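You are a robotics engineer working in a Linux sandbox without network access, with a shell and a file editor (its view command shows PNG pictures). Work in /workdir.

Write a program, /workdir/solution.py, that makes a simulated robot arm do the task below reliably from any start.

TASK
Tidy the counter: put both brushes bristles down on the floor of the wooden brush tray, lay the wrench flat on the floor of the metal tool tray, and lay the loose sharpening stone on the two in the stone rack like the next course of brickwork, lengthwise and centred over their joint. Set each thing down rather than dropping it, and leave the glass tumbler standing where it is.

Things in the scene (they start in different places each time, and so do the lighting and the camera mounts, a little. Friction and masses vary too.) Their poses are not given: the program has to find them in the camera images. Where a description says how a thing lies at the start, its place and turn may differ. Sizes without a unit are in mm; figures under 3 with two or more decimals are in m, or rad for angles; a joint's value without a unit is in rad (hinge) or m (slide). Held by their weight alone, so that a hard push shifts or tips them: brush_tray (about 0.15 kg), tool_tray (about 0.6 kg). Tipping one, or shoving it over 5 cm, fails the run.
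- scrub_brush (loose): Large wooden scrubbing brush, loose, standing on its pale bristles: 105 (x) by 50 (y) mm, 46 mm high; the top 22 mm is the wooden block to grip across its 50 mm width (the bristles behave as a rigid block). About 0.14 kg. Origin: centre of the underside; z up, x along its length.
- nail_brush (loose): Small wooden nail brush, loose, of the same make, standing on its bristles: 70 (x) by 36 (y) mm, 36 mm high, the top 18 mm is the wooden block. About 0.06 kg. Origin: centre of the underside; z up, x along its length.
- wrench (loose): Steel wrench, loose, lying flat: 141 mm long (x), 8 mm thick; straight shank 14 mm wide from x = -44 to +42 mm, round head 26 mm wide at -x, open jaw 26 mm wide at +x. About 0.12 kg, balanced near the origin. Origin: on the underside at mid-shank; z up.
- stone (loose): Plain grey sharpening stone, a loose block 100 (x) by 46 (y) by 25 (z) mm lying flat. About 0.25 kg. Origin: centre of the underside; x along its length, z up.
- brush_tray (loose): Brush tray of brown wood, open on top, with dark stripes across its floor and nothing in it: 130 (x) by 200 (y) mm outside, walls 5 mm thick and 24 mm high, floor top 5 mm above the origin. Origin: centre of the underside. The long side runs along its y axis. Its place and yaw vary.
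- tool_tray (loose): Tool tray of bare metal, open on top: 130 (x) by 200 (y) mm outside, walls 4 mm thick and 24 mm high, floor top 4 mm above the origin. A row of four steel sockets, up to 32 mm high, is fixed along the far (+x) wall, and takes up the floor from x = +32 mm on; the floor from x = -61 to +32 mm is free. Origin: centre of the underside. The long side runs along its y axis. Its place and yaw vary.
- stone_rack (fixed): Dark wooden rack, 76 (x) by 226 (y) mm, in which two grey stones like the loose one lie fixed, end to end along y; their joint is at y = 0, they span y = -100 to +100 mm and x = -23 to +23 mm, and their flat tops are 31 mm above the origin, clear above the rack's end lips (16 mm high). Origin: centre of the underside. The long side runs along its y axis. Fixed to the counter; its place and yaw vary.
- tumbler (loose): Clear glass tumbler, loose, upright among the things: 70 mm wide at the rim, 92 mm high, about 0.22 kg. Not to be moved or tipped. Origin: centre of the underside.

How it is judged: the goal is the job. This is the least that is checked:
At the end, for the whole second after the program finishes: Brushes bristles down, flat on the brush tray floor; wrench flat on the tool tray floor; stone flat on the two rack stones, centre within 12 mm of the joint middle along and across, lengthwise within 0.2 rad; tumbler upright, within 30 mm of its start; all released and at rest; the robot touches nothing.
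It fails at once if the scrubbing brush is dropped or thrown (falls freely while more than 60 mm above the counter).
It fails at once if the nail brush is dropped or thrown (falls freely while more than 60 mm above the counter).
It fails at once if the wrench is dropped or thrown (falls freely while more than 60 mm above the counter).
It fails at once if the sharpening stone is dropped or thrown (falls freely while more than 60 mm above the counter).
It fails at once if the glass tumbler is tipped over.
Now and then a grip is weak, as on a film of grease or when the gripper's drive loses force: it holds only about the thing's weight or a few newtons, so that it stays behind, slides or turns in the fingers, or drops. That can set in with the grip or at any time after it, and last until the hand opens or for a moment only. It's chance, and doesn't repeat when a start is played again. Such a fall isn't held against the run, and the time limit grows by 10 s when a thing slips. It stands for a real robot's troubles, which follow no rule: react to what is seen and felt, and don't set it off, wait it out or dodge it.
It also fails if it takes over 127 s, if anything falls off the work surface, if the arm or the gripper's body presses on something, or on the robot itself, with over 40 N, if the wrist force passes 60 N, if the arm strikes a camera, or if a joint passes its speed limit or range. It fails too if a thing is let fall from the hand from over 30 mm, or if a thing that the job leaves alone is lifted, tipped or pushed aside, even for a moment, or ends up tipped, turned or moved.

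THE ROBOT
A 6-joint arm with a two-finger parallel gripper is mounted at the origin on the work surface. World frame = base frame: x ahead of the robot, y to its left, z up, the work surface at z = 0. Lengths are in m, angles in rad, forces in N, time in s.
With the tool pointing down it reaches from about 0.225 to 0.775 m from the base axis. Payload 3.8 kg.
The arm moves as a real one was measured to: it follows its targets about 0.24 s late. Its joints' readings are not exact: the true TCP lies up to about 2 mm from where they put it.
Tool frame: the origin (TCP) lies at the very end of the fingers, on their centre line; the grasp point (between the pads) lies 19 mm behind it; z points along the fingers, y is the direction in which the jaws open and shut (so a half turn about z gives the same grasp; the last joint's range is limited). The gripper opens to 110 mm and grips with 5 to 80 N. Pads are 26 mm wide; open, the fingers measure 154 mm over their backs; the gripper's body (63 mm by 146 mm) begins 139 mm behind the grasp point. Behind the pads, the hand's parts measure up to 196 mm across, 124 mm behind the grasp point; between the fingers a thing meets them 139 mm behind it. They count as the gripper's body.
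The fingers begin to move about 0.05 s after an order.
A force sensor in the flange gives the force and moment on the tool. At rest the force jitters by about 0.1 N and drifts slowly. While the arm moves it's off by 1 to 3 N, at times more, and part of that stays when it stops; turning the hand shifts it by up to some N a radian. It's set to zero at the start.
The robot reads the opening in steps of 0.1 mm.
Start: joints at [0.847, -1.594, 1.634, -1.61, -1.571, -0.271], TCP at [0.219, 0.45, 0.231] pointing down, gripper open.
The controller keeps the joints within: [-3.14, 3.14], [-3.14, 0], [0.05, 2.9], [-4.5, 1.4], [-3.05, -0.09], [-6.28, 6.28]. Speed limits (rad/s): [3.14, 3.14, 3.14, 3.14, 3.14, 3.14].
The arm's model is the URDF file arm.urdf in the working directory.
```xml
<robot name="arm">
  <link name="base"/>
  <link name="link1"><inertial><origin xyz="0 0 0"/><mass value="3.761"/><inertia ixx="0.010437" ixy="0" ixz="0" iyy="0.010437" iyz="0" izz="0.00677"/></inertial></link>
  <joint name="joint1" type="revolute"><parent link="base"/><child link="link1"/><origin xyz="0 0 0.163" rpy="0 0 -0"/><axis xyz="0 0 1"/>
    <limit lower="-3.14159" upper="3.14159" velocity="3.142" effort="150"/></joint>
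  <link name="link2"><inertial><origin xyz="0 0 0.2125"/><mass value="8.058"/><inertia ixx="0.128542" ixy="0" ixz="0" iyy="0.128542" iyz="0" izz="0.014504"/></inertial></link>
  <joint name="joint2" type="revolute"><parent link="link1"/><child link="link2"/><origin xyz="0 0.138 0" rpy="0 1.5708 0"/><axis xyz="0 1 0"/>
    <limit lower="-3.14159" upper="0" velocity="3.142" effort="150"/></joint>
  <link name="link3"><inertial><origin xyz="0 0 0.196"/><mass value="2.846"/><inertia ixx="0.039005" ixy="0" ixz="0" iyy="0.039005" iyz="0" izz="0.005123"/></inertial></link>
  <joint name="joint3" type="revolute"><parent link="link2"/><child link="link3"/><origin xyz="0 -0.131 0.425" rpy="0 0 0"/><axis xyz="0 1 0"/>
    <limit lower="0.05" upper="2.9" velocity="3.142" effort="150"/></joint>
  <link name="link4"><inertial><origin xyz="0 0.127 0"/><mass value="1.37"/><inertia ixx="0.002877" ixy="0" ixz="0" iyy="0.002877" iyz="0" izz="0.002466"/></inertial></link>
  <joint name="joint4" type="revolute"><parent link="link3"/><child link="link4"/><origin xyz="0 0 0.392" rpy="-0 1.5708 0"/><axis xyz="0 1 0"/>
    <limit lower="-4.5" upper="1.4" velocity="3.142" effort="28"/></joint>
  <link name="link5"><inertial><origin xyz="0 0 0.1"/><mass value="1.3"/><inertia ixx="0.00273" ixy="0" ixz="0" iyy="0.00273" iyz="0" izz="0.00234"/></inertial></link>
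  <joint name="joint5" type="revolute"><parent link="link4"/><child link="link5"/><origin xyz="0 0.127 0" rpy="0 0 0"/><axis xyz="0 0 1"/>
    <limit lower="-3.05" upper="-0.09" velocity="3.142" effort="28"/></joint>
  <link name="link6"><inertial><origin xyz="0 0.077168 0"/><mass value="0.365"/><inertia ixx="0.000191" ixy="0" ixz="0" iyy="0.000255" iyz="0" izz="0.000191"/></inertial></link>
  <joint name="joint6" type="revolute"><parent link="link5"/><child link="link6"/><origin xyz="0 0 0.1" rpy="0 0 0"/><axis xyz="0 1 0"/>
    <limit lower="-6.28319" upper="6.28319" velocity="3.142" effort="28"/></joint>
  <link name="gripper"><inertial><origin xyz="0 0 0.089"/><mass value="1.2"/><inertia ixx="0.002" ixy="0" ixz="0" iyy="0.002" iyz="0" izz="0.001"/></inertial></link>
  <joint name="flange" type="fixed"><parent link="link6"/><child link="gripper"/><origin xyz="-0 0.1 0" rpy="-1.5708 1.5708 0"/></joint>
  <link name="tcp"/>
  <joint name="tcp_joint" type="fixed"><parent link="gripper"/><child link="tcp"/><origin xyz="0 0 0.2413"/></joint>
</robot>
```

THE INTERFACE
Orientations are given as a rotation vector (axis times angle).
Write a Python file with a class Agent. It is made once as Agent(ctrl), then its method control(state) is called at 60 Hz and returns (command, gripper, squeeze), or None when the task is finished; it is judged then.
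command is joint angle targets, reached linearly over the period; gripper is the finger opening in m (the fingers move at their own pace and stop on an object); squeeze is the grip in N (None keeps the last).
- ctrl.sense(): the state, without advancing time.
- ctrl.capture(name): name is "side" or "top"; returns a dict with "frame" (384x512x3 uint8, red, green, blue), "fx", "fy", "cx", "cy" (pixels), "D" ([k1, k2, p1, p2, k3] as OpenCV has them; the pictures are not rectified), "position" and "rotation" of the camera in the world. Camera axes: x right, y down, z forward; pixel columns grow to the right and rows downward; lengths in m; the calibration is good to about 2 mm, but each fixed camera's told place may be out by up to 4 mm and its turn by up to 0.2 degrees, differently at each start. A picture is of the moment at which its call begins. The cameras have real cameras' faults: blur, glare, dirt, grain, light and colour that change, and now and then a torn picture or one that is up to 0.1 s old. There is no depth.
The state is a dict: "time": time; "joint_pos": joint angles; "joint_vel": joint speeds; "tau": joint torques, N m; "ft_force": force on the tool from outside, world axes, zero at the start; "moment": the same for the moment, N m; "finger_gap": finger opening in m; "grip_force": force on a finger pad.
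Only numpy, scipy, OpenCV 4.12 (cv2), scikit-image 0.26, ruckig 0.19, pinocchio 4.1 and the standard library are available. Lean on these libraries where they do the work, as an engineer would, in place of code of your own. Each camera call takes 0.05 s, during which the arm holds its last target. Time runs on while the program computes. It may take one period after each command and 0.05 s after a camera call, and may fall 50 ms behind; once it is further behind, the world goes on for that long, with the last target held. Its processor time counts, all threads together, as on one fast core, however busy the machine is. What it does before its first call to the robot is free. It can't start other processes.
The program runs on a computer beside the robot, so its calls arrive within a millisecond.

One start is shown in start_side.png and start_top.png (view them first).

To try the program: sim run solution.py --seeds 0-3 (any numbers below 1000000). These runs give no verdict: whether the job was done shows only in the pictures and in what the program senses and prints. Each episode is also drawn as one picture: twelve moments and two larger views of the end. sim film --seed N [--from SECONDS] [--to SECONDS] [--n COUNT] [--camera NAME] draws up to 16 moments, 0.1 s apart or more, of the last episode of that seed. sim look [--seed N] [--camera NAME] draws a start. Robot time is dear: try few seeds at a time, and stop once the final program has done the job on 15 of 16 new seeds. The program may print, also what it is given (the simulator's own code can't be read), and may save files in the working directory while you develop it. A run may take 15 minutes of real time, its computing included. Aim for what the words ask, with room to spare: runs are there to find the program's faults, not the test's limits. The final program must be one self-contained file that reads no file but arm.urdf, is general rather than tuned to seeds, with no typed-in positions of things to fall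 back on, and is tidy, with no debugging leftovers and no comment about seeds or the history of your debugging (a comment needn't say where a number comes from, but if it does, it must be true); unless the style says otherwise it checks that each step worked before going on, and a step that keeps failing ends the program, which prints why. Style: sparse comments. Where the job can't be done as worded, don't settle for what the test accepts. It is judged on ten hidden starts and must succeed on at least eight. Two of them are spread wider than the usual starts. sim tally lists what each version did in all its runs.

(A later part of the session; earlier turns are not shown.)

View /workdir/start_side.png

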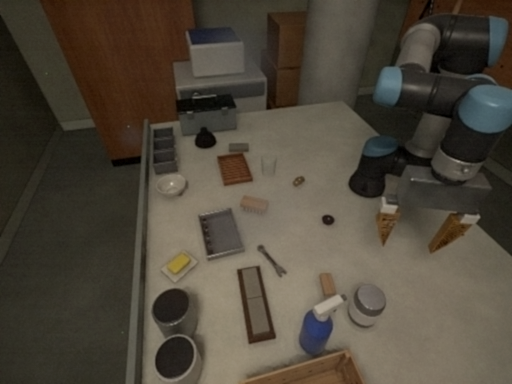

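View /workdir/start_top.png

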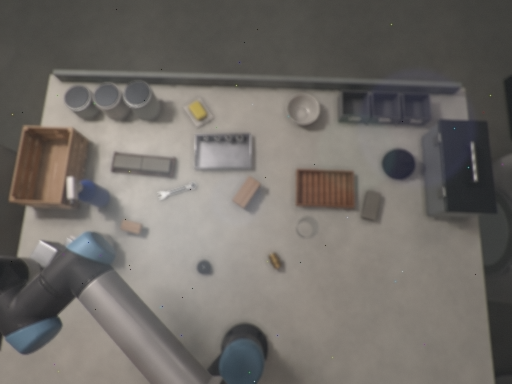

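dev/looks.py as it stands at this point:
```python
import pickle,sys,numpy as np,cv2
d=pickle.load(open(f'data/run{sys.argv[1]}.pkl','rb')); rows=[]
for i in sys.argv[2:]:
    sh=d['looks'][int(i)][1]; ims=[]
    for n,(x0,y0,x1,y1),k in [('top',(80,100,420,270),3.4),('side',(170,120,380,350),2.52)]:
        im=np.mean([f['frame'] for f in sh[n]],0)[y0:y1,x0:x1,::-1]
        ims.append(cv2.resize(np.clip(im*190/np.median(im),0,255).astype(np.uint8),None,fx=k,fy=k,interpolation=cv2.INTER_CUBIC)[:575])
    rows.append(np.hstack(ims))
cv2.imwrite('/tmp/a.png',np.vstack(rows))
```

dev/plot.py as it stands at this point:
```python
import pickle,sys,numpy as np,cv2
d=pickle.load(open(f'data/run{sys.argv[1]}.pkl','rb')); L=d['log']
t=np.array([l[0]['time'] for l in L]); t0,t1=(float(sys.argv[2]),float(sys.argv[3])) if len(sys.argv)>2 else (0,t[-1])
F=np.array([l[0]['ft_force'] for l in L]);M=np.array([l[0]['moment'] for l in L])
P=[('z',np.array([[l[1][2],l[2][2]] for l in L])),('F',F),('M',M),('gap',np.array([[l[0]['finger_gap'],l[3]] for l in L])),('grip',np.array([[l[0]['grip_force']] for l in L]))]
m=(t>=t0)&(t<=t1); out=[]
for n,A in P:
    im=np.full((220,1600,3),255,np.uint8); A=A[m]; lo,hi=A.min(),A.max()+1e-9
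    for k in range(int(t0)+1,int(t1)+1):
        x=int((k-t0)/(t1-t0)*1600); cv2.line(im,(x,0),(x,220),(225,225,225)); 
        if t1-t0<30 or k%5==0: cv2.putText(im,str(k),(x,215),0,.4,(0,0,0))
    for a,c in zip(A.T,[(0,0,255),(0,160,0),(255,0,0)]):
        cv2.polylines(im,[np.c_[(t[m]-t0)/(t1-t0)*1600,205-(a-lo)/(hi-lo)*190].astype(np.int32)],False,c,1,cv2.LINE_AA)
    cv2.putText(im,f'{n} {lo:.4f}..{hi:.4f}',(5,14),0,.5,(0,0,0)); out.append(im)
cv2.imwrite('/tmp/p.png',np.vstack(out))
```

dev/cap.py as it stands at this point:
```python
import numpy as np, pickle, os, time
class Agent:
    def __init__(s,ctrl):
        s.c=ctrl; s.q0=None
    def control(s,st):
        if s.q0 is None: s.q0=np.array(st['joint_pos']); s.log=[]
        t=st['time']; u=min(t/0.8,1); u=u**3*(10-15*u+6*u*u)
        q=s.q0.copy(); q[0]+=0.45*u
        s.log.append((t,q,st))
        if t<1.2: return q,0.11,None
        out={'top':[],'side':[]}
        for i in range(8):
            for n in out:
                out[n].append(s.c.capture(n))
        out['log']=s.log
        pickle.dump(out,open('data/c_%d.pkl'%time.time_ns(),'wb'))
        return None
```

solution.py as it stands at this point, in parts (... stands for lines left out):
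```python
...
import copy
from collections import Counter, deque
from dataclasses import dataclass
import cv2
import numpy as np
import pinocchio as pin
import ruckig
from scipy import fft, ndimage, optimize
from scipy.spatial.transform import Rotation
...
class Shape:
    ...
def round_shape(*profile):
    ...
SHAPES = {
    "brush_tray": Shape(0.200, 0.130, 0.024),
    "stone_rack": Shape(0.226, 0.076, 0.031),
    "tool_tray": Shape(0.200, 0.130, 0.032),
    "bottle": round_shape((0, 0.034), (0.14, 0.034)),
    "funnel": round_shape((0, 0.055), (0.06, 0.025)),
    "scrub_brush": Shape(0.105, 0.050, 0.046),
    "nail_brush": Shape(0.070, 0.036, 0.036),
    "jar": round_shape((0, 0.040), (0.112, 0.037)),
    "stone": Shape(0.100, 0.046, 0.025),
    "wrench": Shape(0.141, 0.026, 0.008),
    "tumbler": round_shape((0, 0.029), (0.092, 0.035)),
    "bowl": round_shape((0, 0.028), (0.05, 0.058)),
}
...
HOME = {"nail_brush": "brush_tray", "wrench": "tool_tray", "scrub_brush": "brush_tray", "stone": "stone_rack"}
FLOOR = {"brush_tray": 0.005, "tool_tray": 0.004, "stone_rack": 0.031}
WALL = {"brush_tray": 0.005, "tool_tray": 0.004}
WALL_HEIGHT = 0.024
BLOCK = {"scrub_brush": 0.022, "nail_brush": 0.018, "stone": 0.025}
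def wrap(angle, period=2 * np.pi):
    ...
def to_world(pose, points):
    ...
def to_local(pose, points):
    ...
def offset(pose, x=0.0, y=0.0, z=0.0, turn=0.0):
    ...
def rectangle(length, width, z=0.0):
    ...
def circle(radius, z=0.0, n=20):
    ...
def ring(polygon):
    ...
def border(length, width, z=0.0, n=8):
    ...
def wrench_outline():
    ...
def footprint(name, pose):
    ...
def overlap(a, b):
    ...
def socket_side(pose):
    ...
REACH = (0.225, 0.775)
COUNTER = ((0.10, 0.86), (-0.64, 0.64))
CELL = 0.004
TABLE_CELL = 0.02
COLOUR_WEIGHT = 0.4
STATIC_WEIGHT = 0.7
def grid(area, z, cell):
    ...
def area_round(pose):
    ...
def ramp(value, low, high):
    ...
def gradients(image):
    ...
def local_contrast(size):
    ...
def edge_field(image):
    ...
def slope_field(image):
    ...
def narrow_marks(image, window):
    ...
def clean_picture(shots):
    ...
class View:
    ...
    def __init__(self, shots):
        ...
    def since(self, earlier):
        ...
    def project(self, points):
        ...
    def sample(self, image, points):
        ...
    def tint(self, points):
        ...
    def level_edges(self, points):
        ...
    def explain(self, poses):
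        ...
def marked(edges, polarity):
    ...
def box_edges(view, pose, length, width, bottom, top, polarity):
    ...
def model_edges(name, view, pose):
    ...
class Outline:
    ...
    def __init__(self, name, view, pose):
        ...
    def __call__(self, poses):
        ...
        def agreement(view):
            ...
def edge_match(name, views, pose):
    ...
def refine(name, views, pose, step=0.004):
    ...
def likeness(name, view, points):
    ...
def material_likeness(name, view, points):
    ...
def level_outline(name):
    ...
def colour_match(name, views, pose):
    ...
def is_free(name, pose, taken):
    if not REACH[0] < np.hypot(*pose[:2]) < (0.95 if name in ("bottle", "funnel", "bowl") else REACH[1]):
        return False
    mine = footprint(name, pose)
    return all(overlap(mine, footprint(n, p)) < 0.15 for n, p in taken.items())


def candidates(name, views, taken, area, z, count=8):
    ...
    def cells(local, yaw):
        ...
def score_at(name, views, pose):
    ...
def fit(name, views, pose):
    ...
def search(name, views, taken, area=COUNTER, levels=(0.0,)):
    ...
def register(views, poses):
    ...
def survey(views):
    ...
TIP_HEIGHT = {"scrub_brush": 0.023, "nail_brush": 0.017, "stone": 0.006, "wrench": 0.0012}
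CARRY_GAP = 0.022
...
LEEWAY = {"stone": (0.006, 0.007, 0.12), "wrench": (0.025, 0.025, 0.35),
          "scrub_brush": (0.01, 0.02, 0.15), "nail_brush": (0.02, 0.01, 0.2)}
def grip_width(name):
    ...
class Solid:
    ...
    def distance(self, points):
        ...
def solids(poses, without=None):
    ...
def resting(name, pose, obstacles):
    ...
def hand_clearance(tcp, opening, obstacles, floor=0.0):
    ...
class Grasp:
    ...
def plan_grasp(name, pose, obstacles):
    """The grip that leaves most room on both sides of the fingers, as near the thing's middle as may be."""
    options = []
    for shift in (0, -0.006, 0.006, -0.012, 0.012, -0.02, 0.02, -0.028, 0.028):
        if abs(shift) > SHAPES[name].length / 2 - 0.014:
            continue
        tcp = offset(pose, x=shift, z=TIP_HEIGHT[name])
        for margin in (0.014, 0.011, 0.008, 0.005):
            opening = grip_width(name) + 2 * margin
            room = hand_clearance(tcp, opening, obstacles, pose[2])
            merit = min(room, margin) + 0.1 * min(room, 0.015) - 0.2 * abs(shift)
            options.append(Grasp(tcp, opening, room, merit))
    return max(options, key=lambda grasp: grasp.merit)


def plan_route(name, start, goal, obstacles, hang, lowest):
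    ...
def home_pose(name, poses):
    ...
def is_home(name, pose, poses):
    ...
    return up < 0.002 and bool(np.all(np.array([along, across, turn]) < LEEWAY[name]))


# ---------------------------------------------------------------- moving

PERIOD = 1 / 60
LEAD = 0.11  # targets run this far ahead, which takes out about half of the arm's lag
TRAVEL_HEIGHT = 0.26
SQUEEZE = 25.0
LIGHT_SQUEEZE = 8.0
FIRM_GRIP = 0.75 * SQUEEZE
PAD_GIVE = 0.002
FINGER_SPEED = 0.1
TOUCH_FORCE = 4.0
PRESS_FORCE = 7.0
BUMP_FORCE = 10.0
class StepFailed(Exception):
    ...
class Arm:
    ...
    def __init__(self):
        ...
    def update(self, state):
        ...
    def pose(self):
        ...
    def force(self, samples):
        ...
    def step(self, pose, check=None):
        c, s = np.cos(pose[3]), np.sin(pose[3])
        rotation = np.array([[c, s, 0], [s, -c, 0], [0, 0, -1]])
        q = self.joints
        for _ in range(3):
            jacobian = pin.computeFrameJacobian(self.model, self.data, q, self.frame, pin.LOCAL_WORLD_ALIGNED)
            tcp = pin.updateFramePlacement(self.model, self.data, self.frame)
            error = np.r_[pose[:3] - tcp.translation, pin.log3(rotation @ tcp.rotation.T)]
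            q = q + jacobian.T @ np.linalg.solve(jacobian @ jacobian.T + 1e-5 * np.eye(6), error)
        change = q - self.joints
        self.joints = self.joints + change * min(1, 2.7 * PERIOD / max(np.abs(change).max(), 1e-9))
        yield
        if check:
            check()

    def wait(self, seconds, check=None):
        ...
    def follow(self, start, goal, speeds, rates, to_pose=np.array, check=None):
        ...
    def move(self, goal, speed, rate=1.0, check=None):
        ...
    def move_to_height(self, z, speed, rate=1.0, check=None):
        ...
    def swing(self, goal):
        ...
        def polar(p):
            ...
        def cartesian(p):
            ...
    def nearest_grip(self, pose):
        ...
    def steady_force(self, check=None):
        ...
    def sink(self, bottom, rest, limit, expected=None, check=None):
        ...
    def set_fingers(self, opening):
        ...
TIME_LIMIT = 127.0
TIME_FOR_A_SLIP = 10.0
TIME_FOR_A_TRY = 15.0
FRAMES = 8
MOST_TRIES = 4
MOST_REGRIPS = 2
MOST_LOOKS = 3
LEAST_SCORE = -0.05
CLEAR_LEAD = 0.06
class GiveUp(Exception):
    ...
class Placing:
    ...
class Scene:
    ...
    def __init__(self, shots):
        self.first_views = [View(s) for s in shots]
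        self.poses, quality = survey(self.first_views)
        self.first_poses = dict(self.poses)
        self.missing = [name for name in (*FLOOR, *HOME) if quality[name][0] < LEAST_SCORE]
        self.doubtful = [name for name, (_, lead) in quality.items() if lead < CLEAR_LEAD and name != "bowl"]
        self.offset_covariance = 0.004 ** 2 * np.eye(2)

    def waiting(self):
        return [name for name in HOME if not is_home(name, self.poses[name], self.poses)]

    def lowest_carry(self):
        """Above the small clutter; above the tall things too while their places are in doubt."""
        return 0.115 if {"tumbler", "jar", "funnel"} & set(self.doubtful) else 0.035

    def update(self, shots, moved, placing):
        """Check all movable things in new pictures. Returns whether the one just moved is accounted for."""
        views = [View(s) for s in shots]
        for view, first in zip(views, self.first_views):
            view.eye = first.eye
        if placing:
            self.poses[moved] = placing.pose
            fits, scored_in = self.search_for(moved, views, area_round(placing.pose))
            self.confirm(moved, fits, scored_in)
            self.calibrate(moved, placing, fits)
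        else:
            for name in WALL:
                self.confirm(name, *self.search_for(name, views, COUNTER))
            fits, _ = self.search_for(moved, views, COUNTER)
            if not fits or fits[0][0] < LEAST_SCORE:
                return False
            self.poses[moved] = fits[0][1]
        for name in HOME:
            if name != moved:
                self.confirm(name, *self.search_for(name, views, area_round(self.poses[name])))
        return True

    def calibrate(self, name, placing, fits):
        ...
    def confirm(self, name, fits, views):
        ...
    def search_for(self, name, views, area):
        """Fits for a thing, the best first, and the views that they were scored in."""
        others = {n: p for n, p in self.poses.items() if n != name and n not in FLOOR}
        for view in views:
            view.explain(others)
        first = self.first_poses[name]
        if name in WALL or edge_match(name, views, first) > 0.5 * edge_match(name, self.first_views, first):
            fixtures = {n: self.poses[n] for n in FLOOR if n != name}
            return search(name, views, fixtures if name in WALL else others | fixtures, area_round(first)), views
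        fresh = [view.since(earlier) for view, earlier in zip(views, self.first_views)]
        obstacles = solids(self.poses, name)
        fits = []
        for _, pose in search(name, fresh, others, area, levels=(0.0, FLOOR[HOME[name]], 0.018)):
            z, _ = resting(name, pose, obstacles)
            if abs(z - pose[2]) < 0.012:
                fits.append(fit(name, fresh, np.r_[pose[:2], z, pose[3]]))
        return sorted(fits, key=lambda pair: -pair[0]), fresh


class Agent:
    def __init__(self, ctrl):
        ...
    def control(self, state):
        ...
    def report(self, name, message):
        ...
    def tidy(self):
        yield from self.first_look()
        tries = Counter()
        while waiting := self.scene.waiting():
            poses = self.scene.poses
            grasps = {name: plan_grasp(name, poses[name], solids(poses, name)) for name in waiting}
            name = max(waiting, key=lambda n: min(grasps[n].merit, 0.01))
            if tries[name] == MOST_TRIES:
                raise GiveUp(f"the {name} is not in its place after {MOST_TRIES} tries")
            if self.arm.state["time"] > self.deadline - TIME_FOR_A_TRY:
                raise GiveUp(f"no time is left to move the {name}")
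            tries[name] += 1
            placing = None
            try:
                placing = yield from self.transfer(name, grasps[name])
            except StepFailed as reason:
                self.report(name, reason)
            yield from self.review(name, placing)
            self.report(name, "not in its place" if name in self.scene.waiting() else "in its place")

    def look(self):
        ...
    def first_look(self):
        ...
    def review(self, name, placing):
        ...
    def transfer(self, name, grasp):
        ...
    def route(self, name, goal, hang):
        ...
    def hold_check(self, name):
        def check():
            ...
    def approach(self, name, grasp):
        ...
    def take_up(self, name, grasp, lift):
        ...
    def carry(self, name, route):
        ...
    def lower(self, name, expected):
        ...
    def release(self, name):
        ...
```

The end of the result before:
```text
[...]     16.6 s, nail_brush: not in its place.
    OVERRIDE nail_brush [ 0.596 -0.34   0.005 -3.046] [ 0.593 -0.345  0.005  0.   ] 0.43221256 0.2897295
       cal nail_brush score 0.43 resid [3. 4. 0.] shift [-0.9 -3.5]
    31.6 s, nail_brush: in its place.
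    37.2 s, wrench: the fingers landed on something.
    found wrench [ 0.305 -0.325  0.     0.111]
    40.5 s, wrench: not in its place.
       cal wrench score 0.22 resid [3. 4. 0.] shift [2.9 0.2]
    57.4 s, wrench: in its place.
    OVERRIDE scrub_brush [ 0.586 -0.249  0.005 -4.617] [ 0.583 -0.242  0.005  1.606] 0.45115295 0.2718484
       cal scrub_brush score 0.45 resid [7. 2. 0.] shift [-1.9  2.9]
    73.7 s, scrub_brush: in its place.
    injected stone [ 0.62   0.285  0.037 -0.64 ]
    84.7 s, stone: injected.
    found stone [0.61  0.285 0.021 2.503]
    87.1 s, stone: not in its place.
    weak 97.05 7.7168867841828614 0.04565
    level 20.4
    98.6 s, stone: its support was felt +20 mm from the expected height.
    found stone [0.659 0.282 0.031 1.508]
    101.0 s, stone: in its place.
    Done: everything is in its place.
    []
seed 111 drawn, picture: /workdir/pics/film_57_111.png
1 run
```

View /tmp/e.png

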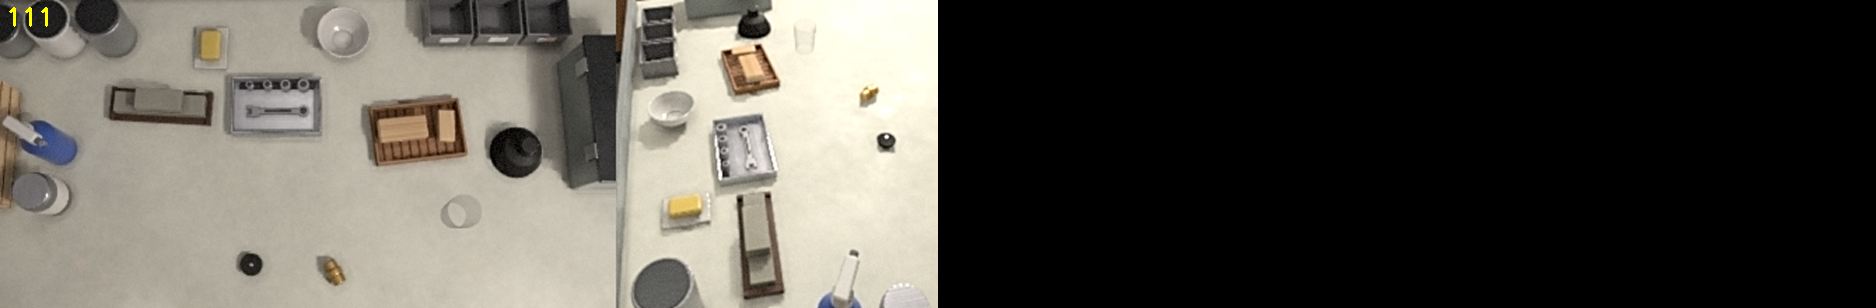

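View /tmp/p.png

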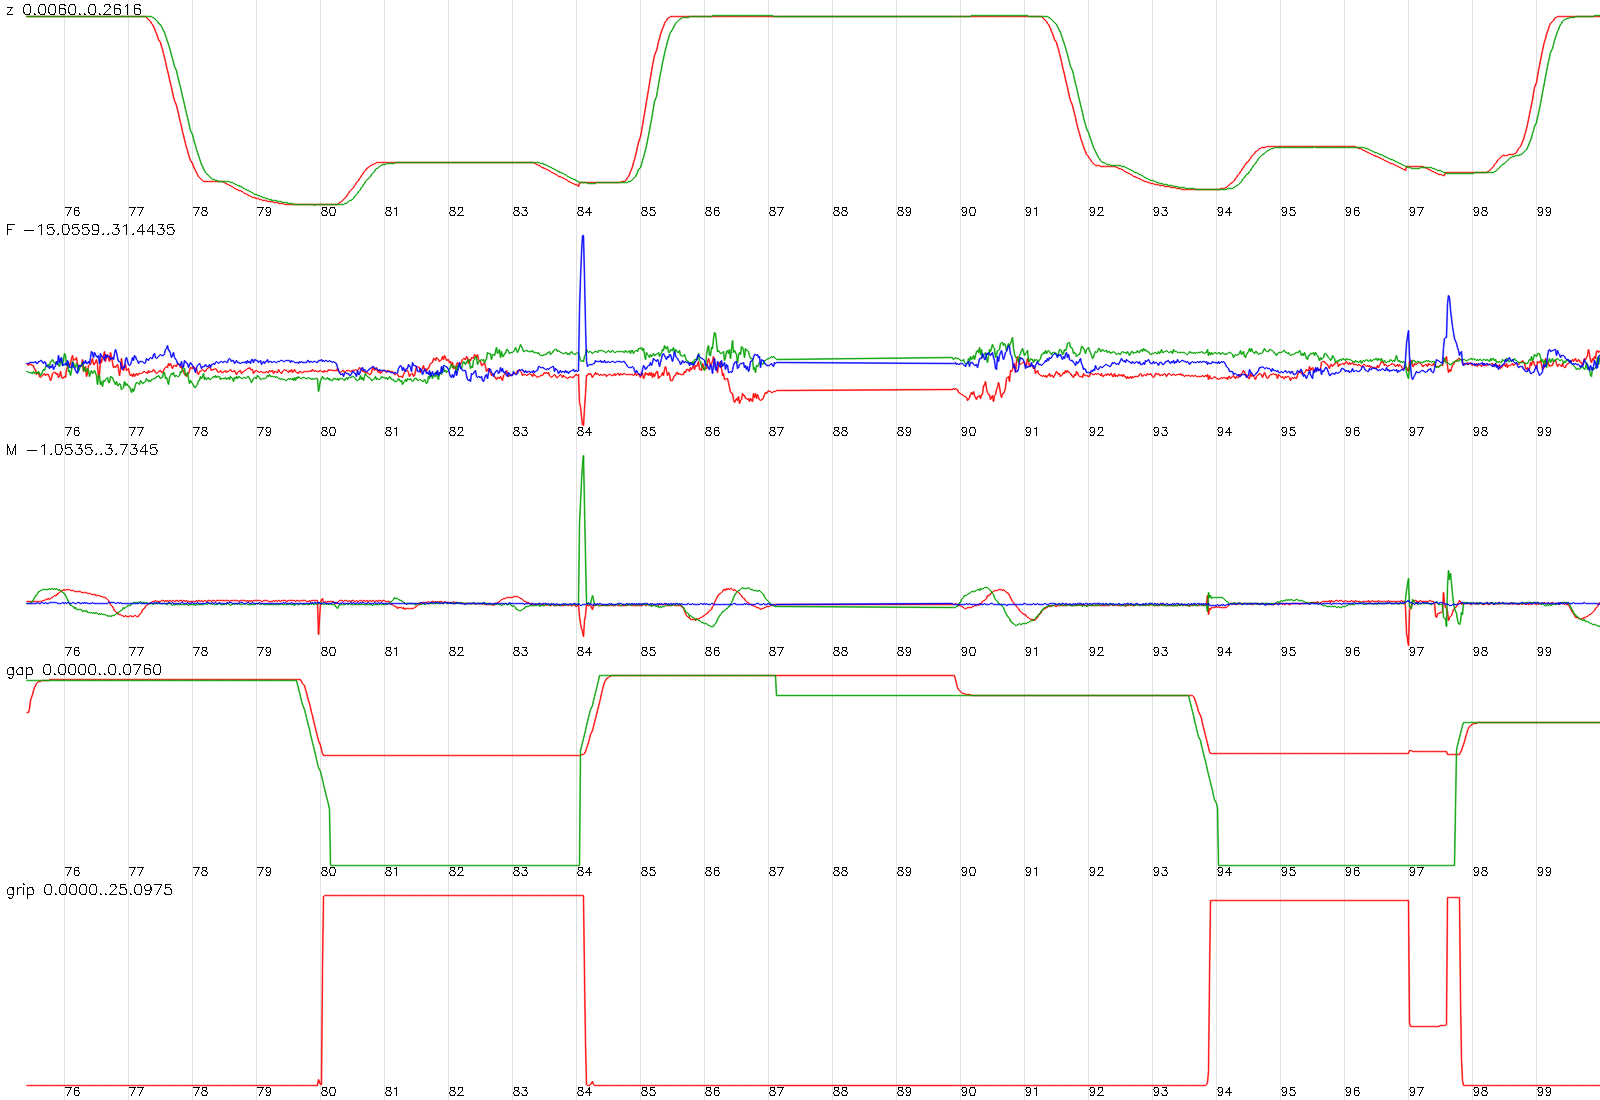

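```bash
cd /workdir; python dev/looks.py 111 0 1 3; python dev/plot.py 111 33 39; sim tally | tail -8
```

View /tmp/a.png

View /tmp/p.png

```text
version 4, dev/traced.py: 1 runs, on seeds 27; peak wrist force 9 N, highest fall 0 mm, largest shift of a thing to be left alone 0 mm
version 5, dev/traced.py: 3 runs, on seeds 11,20,23; peak wrist force 10 N, highest fall 0 mm, largest shift of a thing to be left alone 0 mm
version 6, dev/traced.py: 6 runs, on seeds 100-105; peak wrist force 9 N, highest fall 0 mm, largest shift of a thing to be left alone 0 mm
version 7, dev/traced.py: 6 runs, on seeds 103-104,106-109; peak wrist force 9 N, highest fall 0 mm, largest shift of a thing to be left alone 0 mm
version 8, dev/injected.py: 1 runs, on seeds 110; peak wrist force 27 N, highest fall 4 mm, largest shift of a thing to be left alone 0 mm
version 9, dev/injected.py: 1 runs, on seeds 111; peak wrist force 23 N, highest fall 2 mm, largest shift of a thing to be left alone 0 mm
version 10, dev/injected.py: 1 runs, on seeds 111; peak wrist force 31 N, highest fall 0 mm, largest shift of a thing to be left alone 150 mm
The program as it stands hasn't run.
```

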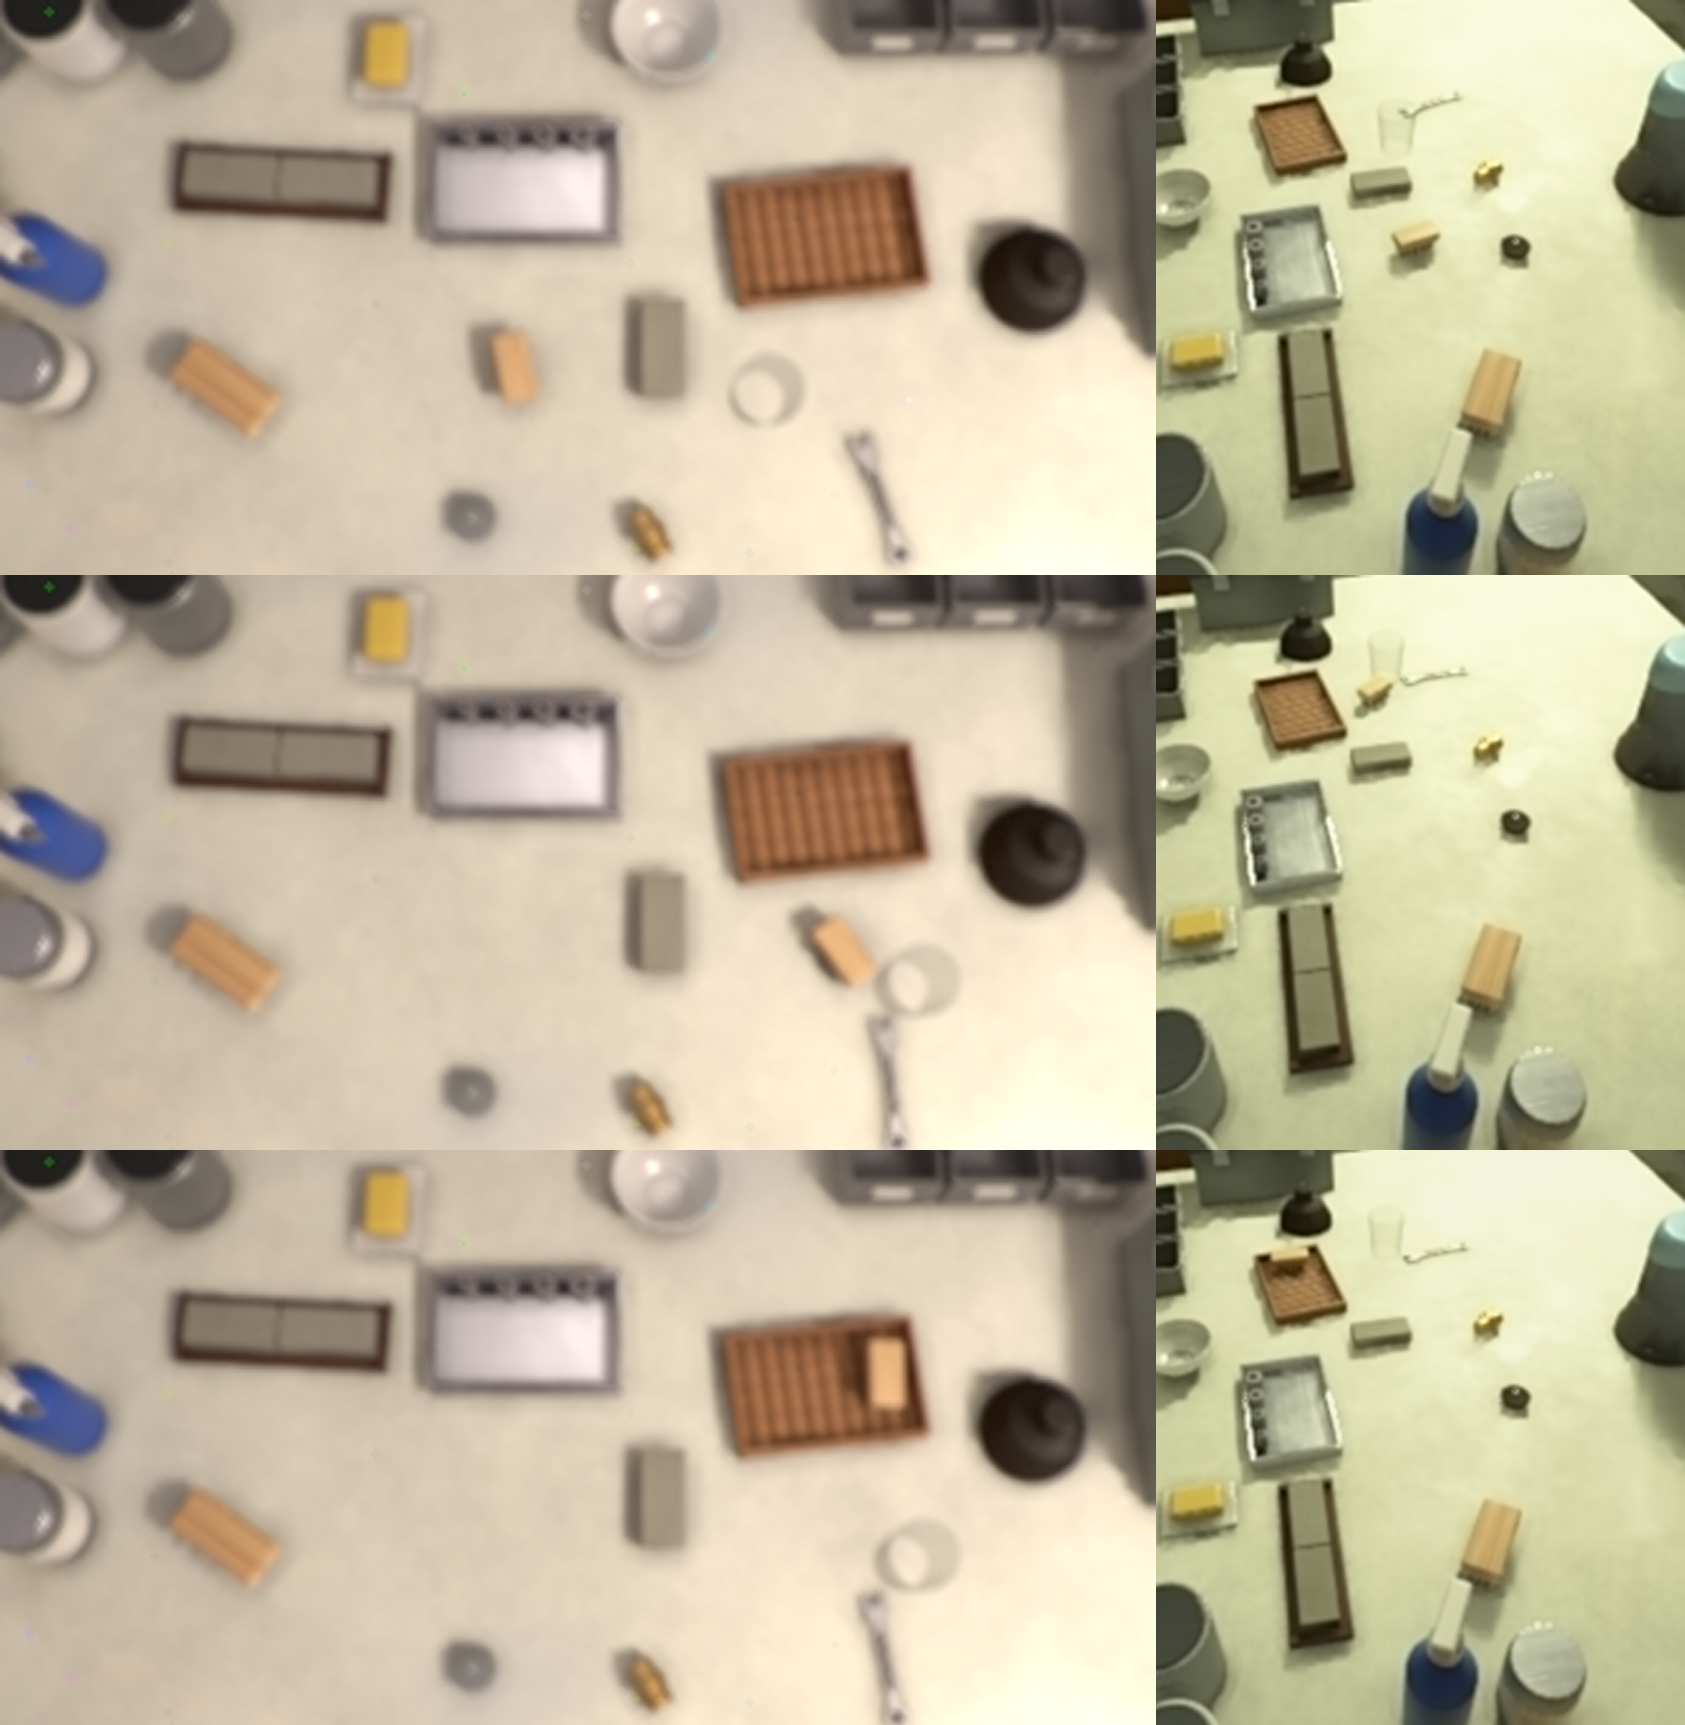

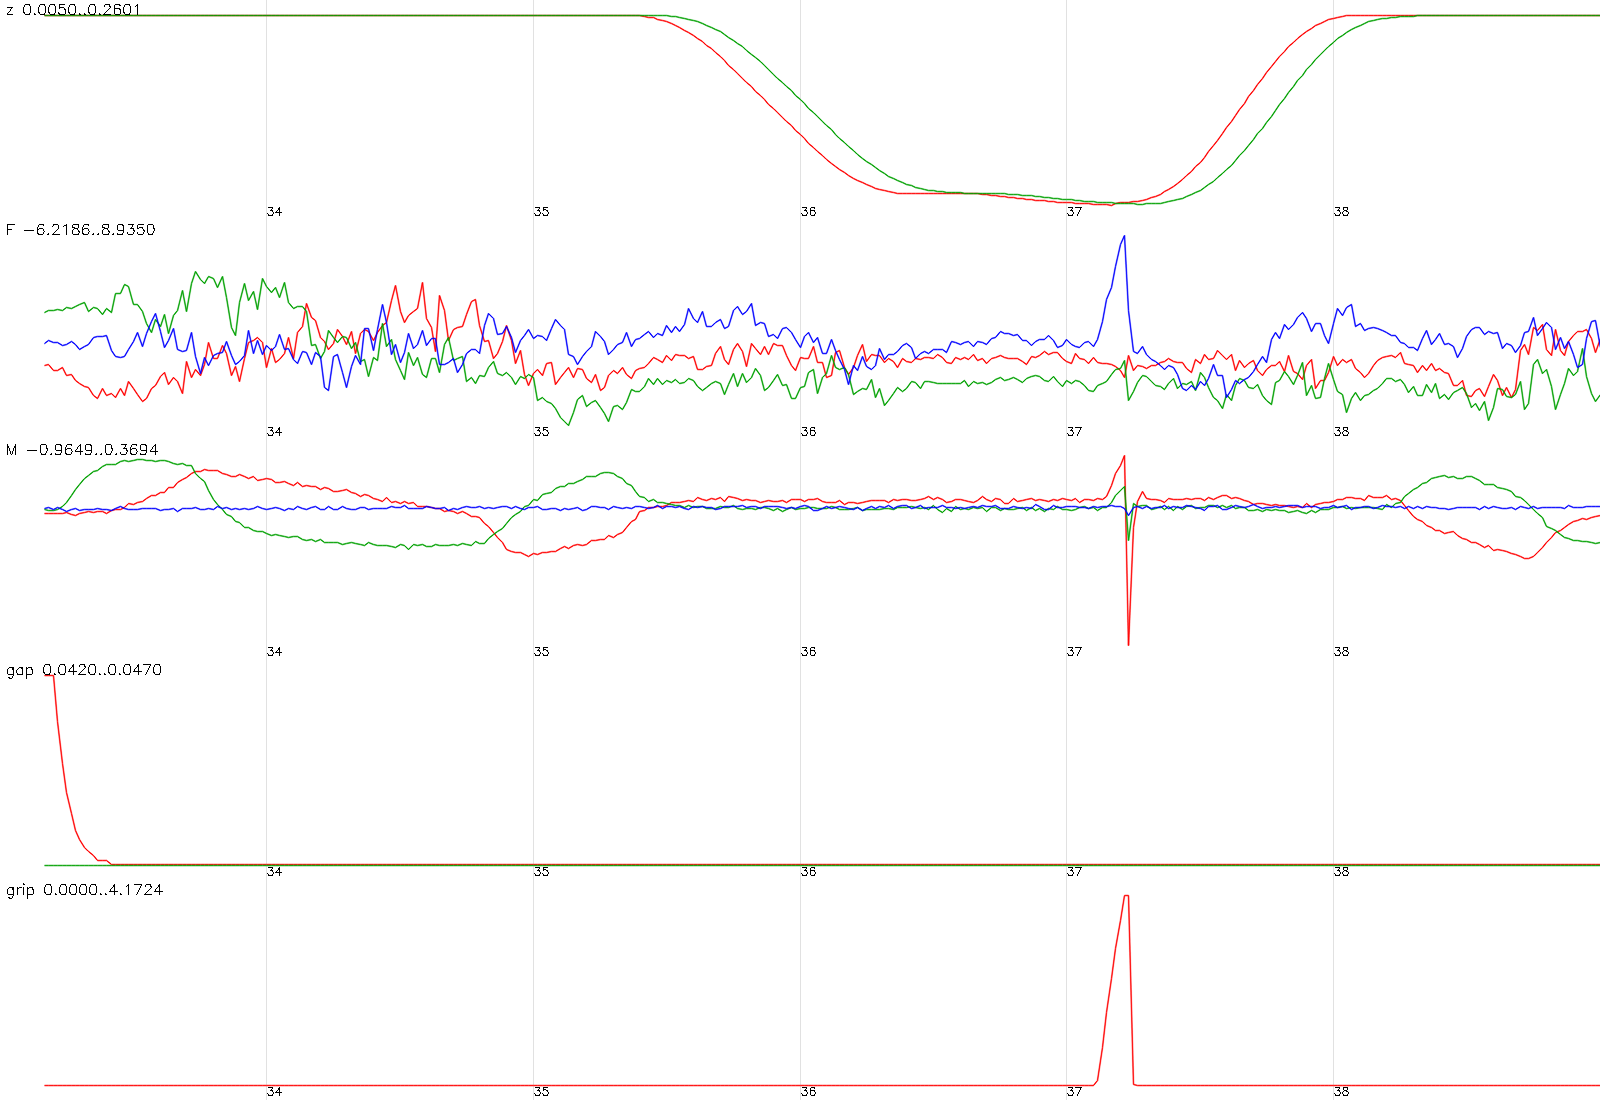

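```bash
cd /workdir; python - <<'E'
s=open('solution.py').read()
s=s.replace("(0.014, 0.011, 0.008, 0.005)","(0.012, 0.010, 0.008, 0.005)")
s=s.replace("self.confirm(name, *self.search_for(name, views, COUNTER))","self.confirm(name, *self.search_for(name, views, area_round(self.poses[name])))")
s=s.replace('''            view.eye = first.eye
        if placing:''','''            view.eye = first.eye
        self.tumbler_stands = self.is_unmoved("tumbler", views, share=0.25)
        if placing:''')
s=s.replace('''        first = self.first_poses[name]
        if name in WALL or edge_match(name, views, first) > 0.5 * edge_match(name, self.first_views, first):
''','''        if name in WALL or self.is_unmoved(name, views):
''').replace("area_round(first))","area_round(self.first_poses[name]))")
s=s.replace('''    def update(self, shots, moved''','''    def is_unmoved(self, name, views, share=0.5):
        pose = self.first_poses[name]
        return edge_match(name, views, pose) > share * edge_match(name, self.first_views, pose)

    def update(self, shots, moved''')
s=s.replace("        self.offset_covariance = 0.004","        self.tumbler_stands = True\n        self.offset_covariance = 0.004")
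s=s.replace('''            self.report(name, "not in its place" if name in self.scene.waiting() else "in its place")
''','''            miss = to_local(home_pose(name, poses), poses[name][:3]) * 1000
            verdict = "not in its place" if name in self.scene.waiting() else "in its place"
            self.report(name, f"{verdict}, {abs(miss[0]):.0f} mm off along and {abs(miss[1]):.0f} mm across")
        if not self.scene.tumbler_stands:
            raise GiveUp("the rest is in place, but the tumbler is no longer seen where it stood")
''')
s=s.replace('''        change = q - self.joints
''','''        q[2] = max(q[2], LEAST_ELBOW)
        change = q - self.joints
''').replace("min(1, 2.7 * PERIOD","min(1, JOINT_SPEED * PERIOD").replace("TRAVEL_HEIGHT = 0.26\n","JOINT_SPEED = 2.7\nLEAST_ELBOW = 0.2\nTRAVEL_HEIGHT = 0.26\n")
s=s.replace('''    if not REACH[0] < np.hypot(*pose[:2]) < (0.95 if name in ("bottle", "funnel", "bowl") else REACH[1]):
''','''    farthest = np.inf if name in ("bottle", "funnel", "bowl") else REACH[1] + 0.02 * (name in FLOOR)
    if not REACH[0] < np.hypot(*pose[:2]) < farthest:
''')
open('solution.py','w').write(s)
E
for s in $(seq 200 239); do sim run dev/cap.py --seeds $s >/dev/null; mv data/c_*.pkl data/s$s.pkl; done; export OMP_NUM_THREADS=1; python dev/tv.py $(seq 200 239) | cut -c1-230
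```

```text
200 brush_t 0.51/0.31  stone_r 0.42/1.42  tool_tr 0.37/0.10  bottle 0.34/0.54  funnel 0.51/0.43  scrub_b 0.57/0.42  nail_br 0.61/0.55  jar 0.33/0.20  stone 0.65/0.62  wrench 0.37/0.37  tumbler 0.32/0.23  bowl 0.36/0.11  t=2.8 [-2.
201 brush_t 0.57/0.32  stone_r 0.48/0.41  tool_tr 0.35/1.35  bottle 0.34/0.54  funnel 0.47/0.34  scrub_b 0.62/0.46  nail_br 0.59/0.43  jar 0.37/0.21  stone 0.47/0.44  wrench 0.23/0.18  tumbler 0.35/0.28  bowl 0.42/0.22  t=2.0 [-3.
202 brush_t 0.54/0.36  stone_r 0.48/0.54  tool_tr 0.33/0.31  bottle 0.27/0.46  funnel 0.52/0.39  scrub_b 0.53/0.43  nail_br 0.55/0.57  jar 0.42/0.30  stone 0.53/0.42  wrench 0.42/0.48  tumbler 0.26/0.20  bowl 0.38/0.18  t=1.8 [-1.
203 brush_t 0.54/0.25  stone_r 0.55/0.51  tool_tr 0.25/0.18  bottle 0.22/0.45  funnel 0.43/0.33  scrub_b 0.52/0.41  nail_br 0.64/0.41  jar 0.34/0.22  stone 0.62/0.62  wrench 0.19/0.20  tumbler 0.22/0.14  bowl 0.20/0.00! t=2.7 [0.6
204 brush_t 0.54/0.38  stone_r 0.58/0.57  tool_tr 0.33/0.23  bottle 0.32/0.51  funnel 0.57/0.47  scrub_b 0.55/0.37  nail_br 0.54/0.52  jar 0.31/0.12  stone 0.13/0.13  wrench 0.35/0.32  tumbler 0.37/0.30  bowl 0.30/0.08  t=2.2 [ 1.
205 brush_t 0.58/1.58  stone_r 0.49/0.48  tool_tr 0.31/1.31  bottle 0.24/0.45  funnel 0.56/0.52  scrub_b 0.58/0.36  nail_br 0.61/0.54  jar 0.36/0.21  stone 0.47/0.30  wrench 0.46/0.37  tumbler 0.37/0.28  bowl 0.39/0.15  t=1.8 [-1.
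206 brush_t 0.61/1.61  stone_r 0.60/0.30  tool_tr 0.36/0.29  bottle 0.30/0.48  funnel 0.46/0.39  scrub_b 0.61/0.46  nail_br 0.50/0.31  jar 0.44/0.26  stone 0.49/0.44  wrench 0.22/0.29  tumbler 0.31/0.23  bowl 0.32/0.09  t=2.2 [0. 
207 brush_t 0.51/0.36  stone_r 0.39/1.39  tool_tr 0.32/0.25  bottle 0.29/0.50  funnel 0.53/0.58  scrub_b 0.56/0.53  nail_br 0.50/0.52  jar 0.35/0.24  stone 0.50/0.30  wrench 0.23/0.18  tumbler 0.06/0.00! bowl 0.32/0.07  t=2.7 [-4.
208 brush_t 0.57/0.34  stone_r 0.44/0.36  tool_tr 0.37/0.23  bottle 0.37/0.57  funnel 0.54/0.51  scrub_b 0.59/0.48  nail_br 0.61/0.49  jar 0.31/0.19  stone 0.52/0.27  wrench 0.38/0.43  tumbler 0.29/0.15  bowl 0.42/0.20  t=1.8 [-3.
209 brush_t 0.57/0.34  stone_r 0.52/0.46  tool_tr 0.28/0.02! bottle 0.32/0.55  funnel 0.55/0.48  scrub_b 0.64/0.49  nail_br 0.62/0.58  jar 0.33/0.18  stone 0.51/0.46  wrench 0.29/0.08  tumbler 0.33/0.23  bowl 0.30/0.09  t=1.9 [-0.
210 brush_t 0.53/0.33  stone_r 0.52/0.44  tool_tr 0.33/1.33  bottle 0.29/0.45  funnel 0.55/0.58  scrub_b 0.64/0.49  nail_br 0.65/0.51  jar 0.31/0.15  stone 0.63/0.50  wrench 0.26/0.25  tumbler 0.35/0.29  bowl 0.29/0.06! t=2.1 [-0.
211 brush_t 0.60/0.36  stone_r 0.49/0.45  tool_tr 0.33/0.22  bottle 0.25/0.50  funnel 0.27/0.28  scrub_b 0.46/0.40  nail_br 0.61/0.45  jar 0.27/0.17  stone 0.53/0.41  wrench 0.25/0.34  tumbler 0.17/0.04! bowl 0.30/0.10  t=2.6 [-1.
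212 brush_t 0.54/1.54  stone_r 0.49/0.36  tool_tr 0.38/0.19  bottle 0.29/0.47  funnel 0.54/0.30  scrub_b 0.62/0.44  nail_br 0.67/0.65  jar 0.24/0.13  stone 0.50/0.47  wrench 0.38/0.35  tumbler 0.22/0.16  bowl 0.36/0.17  t=1.7 [-1.
213 brush_t 0.59/1.59  stone_r 0.55/0.45  tool_tr 0.33/0.18  bottle 0.31/0.52  funnel 0.51/0.50  scrub_b 0.65/0.48  nail_br 0.61/0.51  jar 0.39/0.25  stone 0.54/0.49  wrench 0.26/0.28  tumbler 0.38/0.26  bowl 0.40/0.20  t=1.7 [0. 
214 brush_t 0.56/0.34  stone_r 0.49/1.49  tool_tr 0.32/0.23  bottle 0.33/0.54  funnel 0.42/0.30  scrub_b 0.48/0.31  nail_br 0.56/0.42  jar 0.27/0.14  stone 0.36/0.13  wrench 0.34/0.41  tumbler 0.33/0.22  bowl 0.46/0.20  t=1.6 [-3.
215 brush_t 0.65/1.65  stone_r 0.44/1.44  tool_tr 0.35/0.17  bottle 0.31/0.50  funnel 0.59/0.70  scrub_b 0.59/0.52  nail_br 0.56/0.31  jar 0.37/0.23  stone 0.51/0.29  wrench 0.25/0.18  tumbler 0.37/0.30  bowl 0.38/0.19  t=2.2 [-2.
216 brush_t 0.60/0.40  stone_r 0.49/0.42  tool_tr 0.39/1.39  bottle 0.38/0.58  funnel 0.55/0.30  scrub_b 0.65/0.49  nail_br 0.59/0.57  jar 0.31/0.14  stone 0.52/0.45  wrench 0.49/0.50  tumbler 0.40/0.32  bowl 0.33/0.14  t=1.7 [0.2
217 brush_t 0.58/0.41  stone_r 0.51/0.47  tool_tr 0.40/1.40  bottle 0.32/0.53  funnel 0.50/0.48  scrub_b 0.59/0.44  nail_br 0.63/0.49  jar 0.24/0.07  stone 0.54/0.50  wrench 0.31/0.30  tumbler 0.33/0.20  bowl 0.37/0.18  t=2.1 [0.3
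218 brush_t 0.63/0.43  stone_r 0.47/1.47  tool_tr 0.41/0.25  bottle 0.32/0.45  funnel 0.49/0.40  scrub_b 0.63/0.45  nail_br 0.66/0.47  jar 0.37/0.18  stone 0.43/0.32  wrench 0.41/0.34  tumbler 0.25/0.11  bowl 0.37/0.15  t=2.1 [ 3.
219 brush_t 0.61/0.38  stone_r 0.48/0.47  tool_tr 0.34/0.25  bottle 0.34/0.55  funnel 0.50/0.42  scrub_b 0.68/0.58  nail_br 0.65/0.49  jar 0.34/0.15  stone 0.66/0.60  wrench 0.40/0.38  tumbler 0.37/0.29  bowl 0.38/0.18  t=2.5 [-1.
220 brush_t 0.56/0.45  stone_r 0.56/0.50  tool_tr 0.36/0.18  bottle 0.41/0.61  funnel 0.43/0.30  scrub_b 0.63/0.51  nail_br 0.64/0.58  jar 0.28/0.10  stone 0.43/0.39  wrench 0.27/0.18  tumbler 0.39/0.30  bowl 0.39/0.13  t=2.6 [-0.
221 brush_t 0.57/0.32  stone_r 0.44/0.31  tool_tr 0.40/0.25  bottle 0.29/0.34  funnel 0.60/0.49  scrub_b 0.58/0.47  nail_br 0.58/0.55  jar 0.42/0.24  stone 0.51/0.33  wrench 0.34/0.38  tumbler 0.34/0.28  bowl 0.30/0.08  t=1.7 [-2.
222 brush_t 0.60/0.33  stone_r 0.46/0.33  tool_tr 0.37/0.20  bottle 0.31/0.52  funnel 0.52/0.43  scrub_b 0.58/0.48  nail_br 0.53/0.46  jar 0.30/0.14  stone 0.54/0.44  wrench 0.32/0.34  tumbler 0.30/0.15  bowl 0.41/0.20  t=2.3 [-2.
223 brush_t 0.62/0.36  stone_r 0.54/0.51  tool_tr 0.37/0.31  bottle 0.32/0.52  funnel 0.44/0.28  scrub_b 0.54/0.43  nail_br 0.65/0.63  jar 0.26/0.09  stone 0.62/0.54  wrench 0.21/0.26  tumbler 0.37/0.28  bowl 0.33/0.13  t=2.4 [-0.
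224 brush_t 0.56/0.29  stone_r 0.56/0.60  tool_tr 0.37/0.28  bottle 0.35/0.56  funnel 0.56/0.52  scrub_b 0.58/0.35  nail_br 0.58/0.51  jar 0.34/0.16  stone 0.44/0.37  wrench 0.37/0.32  tumbler 0.30/0.21  bowl 0.42/0.21  t=1.6 [ 1.
225 brush_t 0.61/0.34  stone_r 0.55/0.45  tool_tr 0.39/0.34  bottle 0.32/0.51  funnel 0.59/0.51  scrub_b 0.61/0.50  nail_br 0.60/0.62  jar 0.39/0.24  stone 0.54/0.37  wrench 0.33/0.30  tumbler 0.28/0.13  bowl 0.39/0.15  t=2.0 [-0.
226 brush_t 0.60/0.33  stone_r 0.44/0.41  tool_tr 0.26/0.17  bottle 0.34/0.57  funnel 0.51/0.40  scrub_b 0.53/0.42  nail_br 0.59/0.52  jar 0.26/0.09  stone 0.60/0.46  wrench 0.42/0.34  tumbler 0.37/0.27  bowl 0.41/0.16  t=2.0 [ 2.
227 brush_t 0.65/0.42  stone_r 0.61/0.65  tool_tr 0.37/0.15  bottle 0.29/0.49  funnel 0.51/0.52  scrub_b 0.61/0.44  nail_br 0.61/0.53  jar 0.30/0.11  stone 0.47/0.29  wrench 0.27/0.19  tumbler 0.35/0.26  bowl 0.39/0.17  t=2.2 [-0.
228 brush_t 0.61/0.41  stone_r 0.54/0.53  tool_tr 0.35/1.35  bottle 0.31/0.53  funnel 0.42/0.34  scrub_b 0.64/0.50  nail_br 0.65/0.55  jar 0.42/0.25  stone 0.47/0.34  wrench 0.20/0.23  tumbler 0.36/0.29  bowl 0.45/0.21  t=2.2 [ 0.
229 brush_t 0.62/0.38  stone_r 0.57/0.51  tool_tr 0.31/1.31  bottle 0.30/0.58  funnel 0.53/0.47  scrub_b 0.61/0.45  nail_br 0.63/0.41  jar 0.25/0.11  stone 0.37/0.20  wrench 0.14/0.10  tumbler 0.19/0.11  bowl 0.35/0.14  t=1.8 [-1.
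230 brush_t 0.53/0.25  stone_r 0.49/1.49  tool_tr 0.36/0.19  bottle 0.33/0.52  funnel 0.38/0.30  scrub_b 0.38/0.23  nail_br 0.59/0.51  jar 0.31/0.10  stone 0.52/0.40  wrench 0.33/0.26  tumbler 0.37/0.25  bowl 0.38/0.12  t=2.1 [ 2.
231 brush_t 0.56/0.35  stone_r 0.56/0.50  tool_tr 0.36/0.19  bottle 0.28/0.52  funnel 0.56/0.52  scrub_b 0.56/0.40  nail_br 0.61/0.54  jar 0.37/0.22  stone 0.53/0.34  wrench 0.37/0.34  tumbler 0.24/0.15  bowl 0.33/0.10  t=2.5 [ 1.
232 brush_t 0.58/0.43  stone_r 0.50/0.43  tool_tr 0.30/0.20  bottle 0.36/0.54  funnel 0.47/0.42  scrub_b 0.58/0.46  nail_br 0.63/0.52  jar 0.30/0.11  stone 0.51/0.41  wrench 0.23/0.19  tumbler 0.11/0.05! bowl 0.37/0.17  t=2.0 [-1.
233 brush_t 0.54/0.29  stone_r 0.49/0.38  tool_tr 0.42/0.32  bottle 0.32/0.52  funnel 0.49/0.41  scrub_b 0.64/0.54  nail_br 0.56/0.50  jar 0.37/0.21  stone 0.64/0.35  wrench 0.41/0.38  tumbler 0.34/0.25  bowl 0.37/0.14  t=2.6 [-1.
234 brush_t 0.58/0.35  stone_r 0.55/0.43  tool_tr 0.37/0.17  bottle 0.30/0.46  funnel 0.52/0.49  scrub_b 0.62/0.48  nail_br 0.64/0.40  jar 0.44/0.26  stone 0.58/0.38  wrench 0.28/0.32  tumbler 0.30/0.23  bowl 0.37/0.15  t=2.3 [ 0.
235 brush_t 0.64/0.34  stone_r 0.60/0.48  tool_tr 0.39/0.27  bottle 0.33/0.49  funnel 0.53/0.43  scrub_b 0.58/0.44  nail_br 0.63/0.69  jar 0.40/0.20  stone 0.59/0.47  wrench 0.41/0.36  tumbler 0.34/0.24  bowl 0.35/0.12  t=2.3 [ 1.
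236 brush_t 0.55/0.38  stone_r 0.54/0.52  tool_tr 0.37/1.37  bottle 0.32/0.50  funnel 0.50/0.41  scrub_b 0.59/0.49  nail_br 0.55/0.45  jar 0.28/0.15  stone 0.59/0.52  wrench 0.30/0.17  tumbler 0.34/0.25  bowl 0.33/0.15  t=2.3 [-1.
237 brush_t 0.60/0.33  stone_r 0.47/0.41  tool_tr 0.36/0.26  bottle 0.26/0.49  funnel 0.49/0.45  scrub_b 0.62/0.49  nail_br 0.63/0.59  jar 0.38/0.25  stone 0.63/0.50  wrench 0.37/0.36  tumbler 0.20/0.09  bowl 0.38/0.19  t=2.2 [-1.
238 brush_t 0.55/0.42  stone_r 0.44/0.42  tool_tr 0.28/0.10  bottle 0.27/0.48  funnel 0.51/0.43  scrub_b 0.59/0.50  nail_br 0.60/0.52  jar 0.42/0.30  stone 0.38/0.26  wrench 0.15/0.12  tumbler 0.20/0.11  bowl 0.41/0.20  t=1.7 [-3.
239 brush_t 0.51/0.31  stone_r 0.53/0.27  tool_tr 0.33/0.18  bottle 0.37/0.58  funnel 0.38/0.33  scrub_b 0.51/0.36  nail_br 0.52/0.42  jar 0.34/0.23  stone 0.49/0.33  wrench 0.42/0.50  tumbler 0.26/0.15  bowl 0.42/0.15  t=1.7 [-1.
brush_tray [0.2 0.5 5. ] [ 2.2  2.3 11.7]
stone_rack [-0.5  0.5  0. ] [1.2 1.5 7.3]
tool_tray [ 0.5  1.5 -5. ] [ 2.8  4.8 25.5]
bottle [ 0.5 -0.5  0. ] [2.3 2.9 0. ]
funnel [4.3 5.5 0. ] [1.8 4.6 0. ]
scrub_brush [ 0.5 -2.   0. ] [ 2.5  2.9 87.2]
nail_brush [-0.5 -3.  28.6] [ 1.5  2.  79.7]
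jar [ 0.  -1.3  0. ] [2.4 3.9 0. ]
stone [-0.8  0.   0. ] [ 4.2  4.5 45.6]
wrench [0.3 1.  0. ] [ 2.5  2.8 57.9]
tumbler [0.5 0.8 0. ] [2.2 5.5 0. ]
bowl [0.5 1.  0. ] [2.  3.3 0. ]
```

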